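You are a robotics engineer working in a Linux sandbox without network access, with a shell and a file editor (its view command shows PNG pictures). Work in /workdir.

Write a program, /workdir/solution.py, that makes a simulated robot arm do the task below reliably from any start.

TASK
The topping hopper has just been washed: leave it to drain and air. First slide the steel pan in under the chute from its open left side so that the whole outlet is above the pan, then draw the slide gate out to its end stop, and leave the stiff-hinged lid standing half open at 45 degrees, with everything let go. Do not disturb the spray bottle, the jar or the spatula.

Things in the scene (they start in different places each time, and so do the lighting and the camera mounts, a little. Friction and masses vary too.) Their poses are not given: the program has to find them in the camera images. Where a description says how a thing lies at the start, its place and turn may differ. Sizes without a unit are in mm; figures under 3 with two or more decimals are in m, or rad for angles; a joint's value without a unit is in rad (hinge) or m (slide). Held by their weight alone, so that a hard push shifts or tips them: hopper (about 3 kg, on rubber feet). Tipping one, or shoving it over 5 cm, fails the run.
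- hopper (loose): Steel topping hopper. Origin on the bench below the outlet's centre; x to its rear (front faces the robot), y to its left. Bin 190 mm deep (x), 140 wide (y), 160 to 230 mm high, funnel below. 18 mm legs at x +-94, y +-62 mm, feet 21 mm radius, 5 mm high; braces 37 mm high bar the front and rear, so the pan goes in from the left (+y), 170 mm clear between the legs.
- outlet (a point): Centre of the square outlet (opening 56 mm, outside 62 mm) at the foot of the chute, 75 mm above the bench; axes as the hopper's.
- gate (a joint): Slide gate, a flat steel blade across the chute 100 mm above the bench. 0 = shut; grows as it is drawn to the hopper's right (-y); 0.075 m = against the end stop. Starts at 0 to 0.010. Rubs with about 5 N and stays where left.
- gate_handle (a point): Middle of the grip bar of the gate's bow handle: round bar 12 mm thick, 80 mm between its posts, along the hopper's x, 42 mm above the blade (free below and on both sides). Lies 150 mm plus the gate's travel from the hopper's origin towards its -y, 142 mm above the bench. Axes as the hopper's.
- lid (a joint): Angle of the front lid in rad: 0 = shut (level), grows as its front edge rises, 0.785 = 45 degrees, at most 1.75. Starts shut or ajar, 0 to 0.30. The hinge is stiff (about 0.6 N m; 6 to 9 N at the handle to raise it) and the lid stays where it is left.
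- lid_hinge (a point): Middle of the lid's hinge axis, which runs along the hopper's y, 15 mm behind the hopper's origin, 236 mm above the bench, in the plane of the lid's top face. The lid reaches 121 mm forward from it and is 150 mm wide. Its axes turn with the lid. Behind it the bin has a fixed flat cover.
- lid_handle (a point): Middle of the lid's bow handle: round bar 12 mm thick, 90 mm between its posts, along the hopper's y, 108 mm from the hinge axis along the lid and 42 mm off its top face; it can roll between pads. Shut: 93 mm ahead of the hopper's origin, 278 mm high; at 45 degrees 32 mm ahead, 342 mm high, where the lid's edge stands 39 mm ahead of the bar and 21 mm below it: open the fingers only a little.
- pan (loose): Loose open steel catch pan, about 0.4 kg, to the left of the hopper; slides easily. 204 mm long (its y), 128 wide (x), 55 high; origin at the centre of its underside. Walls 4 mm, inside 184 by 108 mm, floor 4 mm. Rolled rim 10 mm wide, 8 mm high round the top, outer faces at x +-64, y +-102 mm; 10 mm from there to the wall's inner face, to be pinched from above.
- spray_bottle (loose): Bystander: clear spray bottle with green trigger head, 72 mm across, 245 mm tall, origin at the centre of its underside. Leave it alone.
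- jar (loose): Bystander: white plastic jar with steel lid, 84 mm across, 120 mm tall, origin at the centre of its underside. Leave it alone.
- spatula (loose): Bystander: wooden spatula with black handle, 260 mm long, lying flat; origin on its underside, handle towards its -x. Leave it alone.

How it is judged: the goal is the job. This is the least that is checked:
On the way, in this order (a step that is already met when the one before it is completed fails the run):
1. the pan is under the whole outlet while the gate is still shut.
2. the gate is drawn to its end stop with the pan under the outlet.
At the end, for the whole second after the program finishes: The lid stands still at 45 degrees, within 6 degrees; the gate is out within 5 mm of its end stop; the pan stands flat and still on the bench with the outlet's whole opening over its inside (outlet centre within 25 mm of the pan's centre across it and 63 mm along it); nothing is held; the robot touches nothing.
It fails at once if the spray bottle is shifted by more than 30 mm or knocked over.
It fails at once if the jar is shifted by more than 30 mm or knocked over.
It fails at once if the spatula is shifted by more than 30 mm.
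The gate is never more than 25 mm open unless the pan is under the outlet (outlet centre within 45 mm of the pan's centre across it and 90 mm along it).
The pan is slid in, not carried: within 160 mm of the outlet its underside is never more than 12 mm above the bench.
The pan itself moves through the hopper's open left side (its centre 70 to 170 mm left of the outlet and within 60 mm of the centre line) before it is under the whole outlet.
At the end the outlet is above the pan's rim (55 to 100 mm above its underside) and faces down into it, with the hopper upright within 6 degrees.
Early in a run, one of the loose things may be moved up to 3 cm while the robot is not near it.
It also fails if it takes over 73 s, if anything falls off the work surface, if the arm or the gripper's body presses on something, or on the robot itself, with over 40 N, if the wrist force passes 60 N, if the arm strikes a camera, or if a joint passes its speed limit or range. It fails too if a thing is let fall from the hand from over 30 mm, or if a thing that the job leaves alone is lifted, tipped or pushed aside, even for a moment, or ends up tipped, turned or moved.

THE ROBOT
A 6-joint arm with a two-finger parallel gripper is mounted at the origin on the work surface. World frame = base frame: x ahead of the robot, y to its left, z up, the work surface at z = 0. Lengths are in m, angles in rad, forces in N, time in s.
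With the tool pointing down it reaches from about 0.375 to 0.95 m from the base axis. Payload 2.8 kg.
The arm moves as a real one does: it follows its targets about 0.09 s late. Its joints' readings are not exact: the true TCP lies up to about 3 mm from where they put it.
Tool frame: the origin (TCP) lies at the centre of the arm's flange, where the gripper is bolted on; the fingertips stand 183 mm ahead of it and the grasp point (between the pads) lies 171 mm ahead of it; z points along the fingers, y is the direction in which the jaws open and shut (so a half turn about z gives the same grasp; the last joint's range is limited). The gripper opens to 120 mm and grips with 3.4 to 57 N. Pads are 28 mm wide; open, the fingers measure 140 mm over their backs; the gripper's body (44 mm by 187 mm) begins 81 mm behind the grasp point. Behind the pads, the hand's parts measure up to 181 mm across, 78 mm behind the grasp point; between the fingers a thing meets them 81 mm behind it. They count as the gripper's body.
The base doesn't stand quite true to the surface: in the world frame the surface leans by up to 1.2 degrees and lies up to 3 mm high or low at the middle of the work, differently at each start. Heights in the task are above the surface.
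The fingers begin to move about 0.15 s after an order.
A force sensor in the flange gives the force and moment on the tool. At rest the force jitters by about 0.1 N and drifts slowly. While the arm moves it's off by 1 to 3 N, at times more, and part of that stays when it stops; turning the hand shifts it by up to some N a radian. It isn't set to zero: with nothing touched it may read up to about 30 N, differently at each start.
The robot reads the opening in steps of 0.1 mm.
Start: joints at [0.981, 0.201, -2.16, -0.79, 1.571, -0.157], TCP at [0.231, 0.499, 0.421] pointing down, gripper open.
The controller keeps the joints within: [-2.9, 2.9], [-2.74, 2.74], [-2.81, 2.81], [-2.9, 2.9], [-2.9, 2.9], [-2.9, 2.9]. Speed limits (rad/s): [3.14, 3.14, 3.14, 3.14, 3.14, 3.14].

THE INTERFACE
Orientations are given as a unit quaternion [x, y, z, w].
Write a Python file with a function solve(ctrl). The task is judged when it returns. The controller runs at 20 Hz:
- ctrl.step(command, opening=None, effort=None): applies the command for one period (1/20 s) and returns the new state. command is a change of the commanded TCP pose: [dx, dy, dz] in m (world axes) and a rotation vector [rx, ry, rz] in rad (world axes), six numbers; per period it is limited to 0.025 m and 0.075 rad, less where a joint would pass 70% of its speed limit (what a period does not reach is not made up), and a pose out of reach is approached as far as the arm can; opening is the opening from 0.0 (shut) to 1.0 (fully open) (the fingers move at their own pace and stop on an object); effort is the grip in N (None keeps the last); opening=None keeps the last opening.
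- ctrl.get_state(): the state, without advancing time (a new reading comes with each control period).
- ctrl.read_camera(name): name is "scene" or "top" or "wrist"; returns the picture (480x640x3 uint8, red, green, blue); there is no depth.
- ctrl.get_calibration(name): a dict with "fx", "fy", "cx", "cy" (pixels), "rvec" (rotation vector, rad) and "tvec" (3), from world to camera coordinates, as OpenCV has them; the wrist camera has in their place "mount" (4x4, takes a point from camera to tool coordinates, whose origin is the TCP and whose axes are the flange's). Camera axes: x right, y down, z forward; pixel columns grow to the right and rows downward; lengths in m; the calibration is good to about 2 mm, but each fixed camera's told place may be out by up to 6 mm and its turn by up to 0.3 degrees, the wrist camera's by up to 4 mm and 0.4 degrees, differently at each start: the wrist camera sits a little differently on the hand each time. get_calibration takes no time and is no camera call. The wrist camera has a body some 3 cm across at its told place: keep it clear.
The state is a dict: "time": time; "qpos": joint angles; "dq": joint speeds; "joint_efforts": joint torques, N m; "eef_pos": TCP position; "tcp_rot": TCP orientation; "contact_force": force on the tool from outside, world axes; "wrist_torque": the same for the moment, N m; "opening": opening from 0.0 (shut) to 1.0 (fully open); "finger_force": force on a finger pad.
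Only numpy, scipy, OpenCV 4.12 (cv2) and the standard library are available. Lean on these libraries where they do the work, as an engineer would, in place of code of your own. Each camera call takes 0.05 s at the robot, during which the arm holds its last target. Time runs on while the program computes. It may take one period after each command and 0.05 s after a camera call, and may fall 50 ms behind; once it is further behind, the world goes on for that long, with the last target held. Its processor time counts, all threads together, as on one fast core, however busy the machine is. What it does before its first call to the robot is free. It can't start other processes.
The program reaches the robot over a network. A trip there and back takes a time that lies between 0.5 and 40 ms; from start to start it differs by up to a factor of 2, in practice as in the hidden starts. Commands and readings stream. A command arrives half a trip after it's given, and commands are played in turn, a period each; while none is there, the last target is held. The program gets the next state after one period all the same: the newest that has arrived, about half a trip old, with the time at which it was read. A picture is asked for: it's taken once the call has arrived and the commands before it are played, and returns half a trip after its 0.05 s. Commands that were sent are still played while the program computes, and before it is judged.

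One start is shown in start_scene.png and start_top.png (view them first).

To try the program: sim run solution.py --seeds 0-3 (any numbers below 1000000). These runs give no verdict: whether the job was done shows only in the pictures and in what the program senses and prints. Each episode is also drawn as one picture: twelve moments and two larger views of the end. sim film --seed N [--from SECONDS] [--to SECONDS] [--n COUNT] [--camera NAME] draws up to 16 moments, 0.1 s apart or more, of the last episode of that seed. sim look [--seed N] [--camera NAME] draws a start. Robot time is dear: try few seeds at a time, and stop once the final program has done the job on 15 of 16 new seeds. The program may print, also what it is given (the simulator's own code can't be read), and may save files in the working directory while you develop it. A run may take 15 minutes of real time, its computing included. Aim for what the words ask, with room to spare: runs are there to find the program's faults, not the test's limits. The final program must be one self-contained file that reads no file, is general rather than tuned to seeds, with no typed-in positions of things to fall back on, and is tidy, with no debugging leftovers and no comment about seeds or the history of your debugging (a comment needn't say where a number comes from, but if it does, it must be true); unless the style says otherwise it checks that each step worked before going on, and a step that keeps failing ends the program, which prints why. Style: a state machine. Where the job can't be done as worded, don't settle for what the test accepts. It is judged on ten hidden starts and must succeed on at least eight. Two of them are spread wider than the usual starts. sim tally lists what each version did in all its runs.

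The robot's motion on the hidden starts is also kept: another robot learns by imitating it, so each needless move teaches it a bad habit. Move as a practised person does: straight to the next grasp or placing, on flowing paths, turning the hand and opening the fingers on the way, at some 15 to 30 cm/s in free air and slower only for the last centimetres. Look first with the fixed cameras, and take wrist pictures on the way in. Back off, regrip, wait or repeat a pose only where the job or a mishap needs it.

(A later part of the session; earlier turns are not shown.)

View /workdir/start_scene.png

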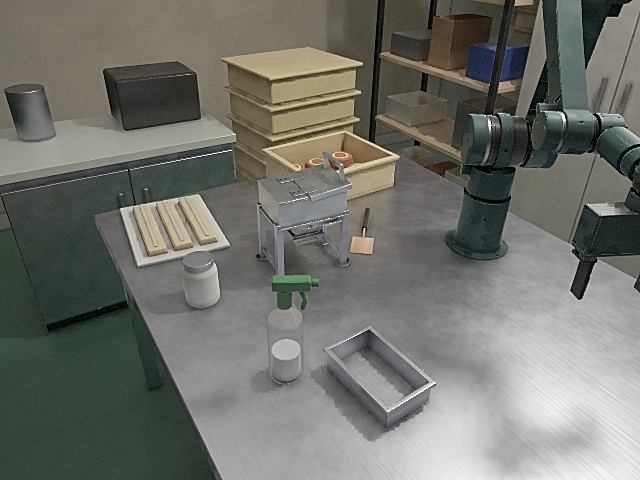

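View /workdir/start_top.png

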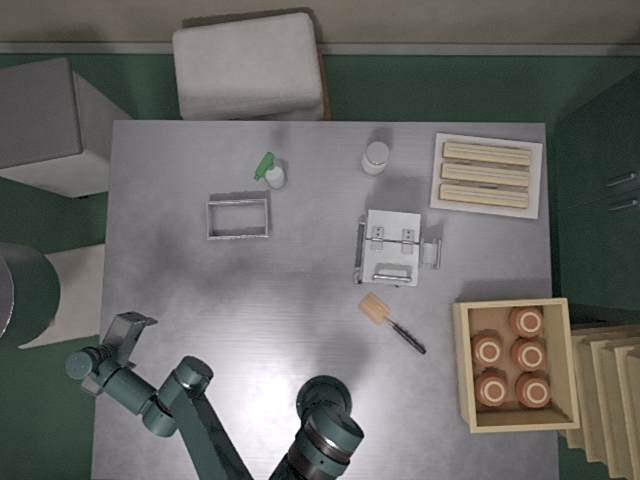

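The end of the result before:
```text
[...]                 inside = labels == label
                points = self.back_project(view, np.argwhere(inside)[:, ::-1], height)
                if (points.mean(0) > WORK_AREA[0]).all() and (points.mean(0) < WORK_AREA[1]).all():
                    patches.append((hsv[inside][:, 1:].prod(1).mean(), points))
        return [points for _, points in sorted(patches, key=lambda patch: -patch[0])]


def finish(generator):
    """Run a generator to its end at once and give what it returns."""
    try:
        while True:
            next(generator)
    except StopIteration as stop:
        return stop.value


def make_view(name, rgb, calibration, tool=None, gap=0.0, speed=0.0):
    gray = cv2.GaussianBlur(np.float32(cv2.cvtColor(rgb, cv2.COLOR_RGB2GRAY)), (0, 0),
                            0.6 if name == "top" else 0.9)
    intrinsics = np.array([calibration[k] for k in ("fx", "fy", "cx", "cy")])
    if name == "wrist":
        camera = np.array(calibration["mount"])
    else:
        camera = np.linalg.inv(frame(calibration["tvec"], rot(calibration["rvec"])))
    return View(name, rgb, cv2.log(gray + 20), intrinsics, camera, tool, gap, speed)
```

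View /workdir/start_scene.png

```bash
cd /workdir && cat ik.py insp.py sm.py ren.py; ls data pics | head -150; sim tally
```

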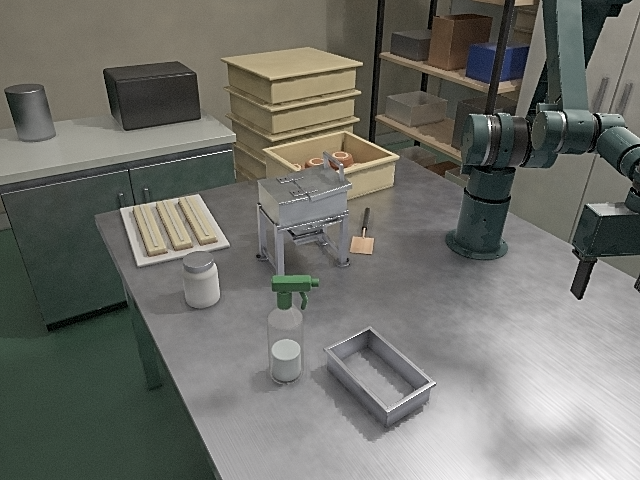

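```text
from solution import *
import solution as S
np.set_printoptions(precision=2,suppress=True,linewidth=200)
C=np.array([[0,-1,0],[0,0,-1],[1,0,0.]])
def fk(q):
    r=np.eye(3);Rs=[]
    for a,s,v in zip((Z,Y,Y,Y,Z,Y),(1,1,-1,1,1,-1),q): r=r@rot(a*s*v);Rs.append(r)
    return frame(.3299*Z+Rs[0]@Y*.0862+Rs[1]@Z*.4193+Rs[2]@Z*.369+Rs[3]@Z*.2-Rs[4]@Y*.0574,r@C)
def ik(T,q):
    def e(q): F=fk(q);return np.r_[F[:3,3]-T[:3,3],.3*rotvec(F[:3,:3]@T[:3,:3].T)]
    r=least_squares(e,q,method='lm');return r.x,norm(r.fun)
if __name__=='__main__':
  XS=np.load('X.npy');XS=np.vstack([XS,XS[4],XS[15],XS[1]]);XS[24,3]-=.05;XS[25,3]-=.05;XS[26,3]+=.05;XS[24,8:10]=.33,.25
  for s,x in enumerate(XS):
    w=World();w.x=x.copy();q=np.array([0.981,0.201,-2.16,-0.79,1.571,-0.157]);ln=lean_for(w.frame('hopper'));g=pan_grasp(ln)
    H=w.frame('hopper');way=SlidePlanner(w.bystanders(),g).plan(w.pose_by_hopper(w.x[PAN]))
    def rp(p0,out,vias,G): return Path.through([p0]+[drawn_back(p0,d) for d in (.03,.08)]*out+[H@v for v in vias]+[drawn_back(G,d) for d in(.13,.07,.03,0)])
    a=rp(fk(q)@frame(GRASP_POINT),0,[],w.frame('pan')@g)
    b=Path([H@frame((x_,y,0),rot(yaw*Z))@g for x_,y,yaw in way.poses])
    c=rp(b.poses[-1],1,over_hopper(ln),w.frame('gate')@GATE_GRASP);w.x[GATE]=.075
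    d=rp(w.frame('gate')@GATE_GRASP,1,UP_TO_LID,w.frame('lid')@LID_GRASP);lid0=w.frame('lid');w.x[LID]=.785
    e=Path.through([w.frame('lid')@LID_GRASP,drawn_back(w.frame('lid')@LID_GRASP,.07)])
    Q=[];err=0;o=[]
    for P in(a,b,c,d,e):
        ds=np.linspace(0,P.length,30);qq=[]
        for t in ds: q,er=ik(P.at(t)@frame(-GRASP_POINT),q);qq.append(q);err=max(err,er)
        Q+=qq;o.append(np.abs(np.diff(qq,axis=0)).max()/ds[1]*.28)
    Q=np.array(Q);cl=[]
    for P in(a,c,d):
        m=[1,1]
        for t in np.linspace(.03,P.length-(.05 if P is d else 0),80):
            T=P.at(t);B=apply(relative(H,T),HAND_BALLS[:,:3]);L=apply(relative(lid0,T),HAND_BALLS[:,:3]);r=HAND_BALLS[:,3]
            bx=lambda p,lo,hi:(box_distance(p-(np.array(lo)+hi)/2e3,(np.array(hi)-lo)/2e3)-r).min()
            m[0]=min(m[0],bx(B,(-100,-73,150),(100,73,238)),bx(B,(-75,-90,120),(75,90,158)),bx(L,(-121,-75,-12),(0,75,0)),bx(L,(-114,-54,0),(-102,54,48)))
            for by in w.bystanders(): m[1]=min(m[1],(np.hypot(np.maximum(norm(B[:,:2]-by[:2])-by[2],0),np.maximum(np.abs(B[:,2]-(by[3]+by[4])/2)-(by[4]-by[3])/2,0))-r).min())
        cl+=m
    print(s,round(ln/DEG),'room %.1f'%(way.room.min()*1e3),'err %.3f q3 %.2f q5 %.2f %.2f q6 %.2f %.2f'%(err,Q[:,2].min(),Q[:,4].min(),Q[:,4].max(),Q[:,5].min(),Q[:,5].max()),'qd',np.array(o[:4]),'len',np.array([P.length for P in(a,b,c,d)]),'clear',(np.array(cl)*1e3).round())
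import sys,pickle
from solution import *
np.set_printoptions(precision=1,suppress=True,linewidth=200)
s=int(sys.argv[1]);log,pics,fits=pickle.load(open(f'data/r{s:03d}.pkl','rb'))
names=sys.argv[2:]
prev=None
for l in log:
    st=l['st'];m=Robot.tool_of(st)@frame(GRASP_POINT)
    if any(l['name'].startswith(n) for n in names) : print('%.2f'%st['time'],l['name'][:9],'v%.2f'%l['speed'],'p',m[:3,3]*1e3,'e',(m[:3,3]-l['pose'][:3,3])*1e3,'F',l['force'],'give',l['give']*1e3,'gap %.1f ff %.0f'%(st['opening']*120,st['finger_force']))
T=[]
for f in fits:
    d=f['x']-f['x0'];print('%.2f'%f['t'],f['name'],[pics[i][0] for i in f['views']],{k:round(float(v),2) for k,v in f['r'].items()},'dhop',d[3:6]*[1e3,1e3,57],'dpan',d[8:11]*[1e3,1e3,57],'bench',f['x'][:3]*[1e3,57,57],'mnt',f['x'][27:30]*1e3)
    for i in f['views']:
        v=View(*pics[i])
        if v.name!='wrist' or 'hand' in f['r']: continue
        v=v._replace(gray=v.rgb[...,0]);w=World();w.x=f['x'];w.placed={'hopper','lid','gate','pan','bottle','jar'}
        im=cv2.convertScaleAbs(v.rgb[...,::-1],alpha=1.25)
        for p in f['r']:
            for q in project(v,w.part_to_camera(v,p,w.x),w.visible_edges(v,p)).mean(1): cv2.circle(im,tuple(np.rint(q).astype(int)),1,(0,0,255),-1)
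        cv2.putText(im,'%.2f %s'%(f['t'],f['name']),(5,20),0,.7,(0,255,255),2);T.append(im)
T+=[T[0]*0]*(-len(T)%3);cv2.imwrite('a.png',np.vstack([np.hstack(T[i:i+3]) for i in range(0,len(T),3)]))
import pickle,sys
from solution import *
np.set_printoptions(precision=1,suppress=True,linewidth=200)
for s in map(int,sys.argv[1:]):
    log,pics,fits=pickle.load(open(f'data/r{s:03d}.pkl','rb'));o=[]
    g=lambda n:np.array([l['force'] for l in log if l['name']==n]).reshape(-1,3)
    F=g('slide_pan')
    if not len(F): print(s,'no slide');continue
    print(s,'slide Fxy %.1f Fz %.1f..%.1f hang %.0f%%'%(norm(F[:,:2]).max(),F[:,2].min(),F[:,2].max(),100*(F[:,2]<-1.5).mean()),'|',' '.join('%s %.1f'%(n,norm(g(n)).max(initial=0)) for n in('grasp_pan','grasp_gate','draw_gate','grasp_lid','raise_lid')),'gate end pull',norm(g('draw_gate')[-8:,:2]).round(),'minfit %.2f'%min(max(f['r'].values()) for f in fits if f['name'] not in('survey','grasp_pan')))
import sys,re,os
pre=sys.argv[1]; seed=None
for l in sys.stdin:
    print(l,end='')
    m=re.match(r'seed (\d+)',l)
    if m: seed=int(m[1])
    m=re.search(r'KEY (\d+)',l)
    if m and os.path.exists(f'data/k{m[1]}.pkl'): os.rename(f'data/k{m[1]}.pkl',f'data/{pre}{seed:03d}.pkl')
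data:
ex0.pkl
r000.pkl
r002.pkl
r007.pkl
r014.pkl
r019.pkl
r024.pkl
r025.pkl
r026.pkl
r027.pkl
r028.pkl
r029.pkl
r902.pkl
s000.pkl
s001.pkl
s002.pkl
s003.pkl
s004.pkl
s005.pkl
s006.pkl
s007.pkl
s008.pkl
s009.pkl
s010.pkl
s011.pkl
s012.pkl
s013.pkl
s014.pkl
s015.pkl
s016.pkl
s017.pkl
s018.pkl
s019.pkl
s020.pkl
s021.pkl
s022.pkl
s023.pkl

pics:
film_27_0.png
film_28_2.png
film_29_0.png
film_30_7.png
film_31_14.png
film_32_19.png
film_35_0.png
film_35_19.png
film_35_7.png
film_41_24.png
film_41_25.png
film_41_26.png
film_41_27.png
film_41_29.png
look_1.png
look_2.png
look_3.png
look_4.png
look_5.png
look_6.png
look_7.png
look_8.png
look_9.png
part_0_0.png
part_1_2.png
part_2_0.png
part_3_19.png
part_4_2.png
part_5_7.png
part_6_19.png
version 1, cap.py: 2 runs, on seeds 0-1; peak wrist force 1 N, highest fall 0 mm, largest shift of a thing to be left alone 0 mm
version 2, cap.py: 24 runs, on seeds 0-23; peak wrist force 1 N, highest fall 0 mm, largest shift of a thing to be left alone 0 mm
version 3, ex.py: 1 runs, on seeds 0; peak wrist force 3 N, highest fall 0 mm, largest shift of a thing to be left alone 0 mm
version 4, dev.py: 1 runs, on seeds 2; peak wrist force 17 N, highest fall 0 mm, largest shift of a thing to be left alone 0 mm
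version 5, dev.py: 4 runs, on seeds 0,7,14,19; peak wrist force 24 N, highest fall 0 mm, largest shift of a thing to be left alone 0 mm
version 6, dev.py: 3 runs, on seeds 0,7,19; peak wrist force 24 N, highest fall 0 mm, largest shift of a thing to be left alone 0 mm
version 7, dev.py: 6 runs, on seeds 24-29; peak wrist force 26 N, highest fall 0 mm, largest shift of a thing to be left alone 0 mm
The program as it stands hasn't run.
```

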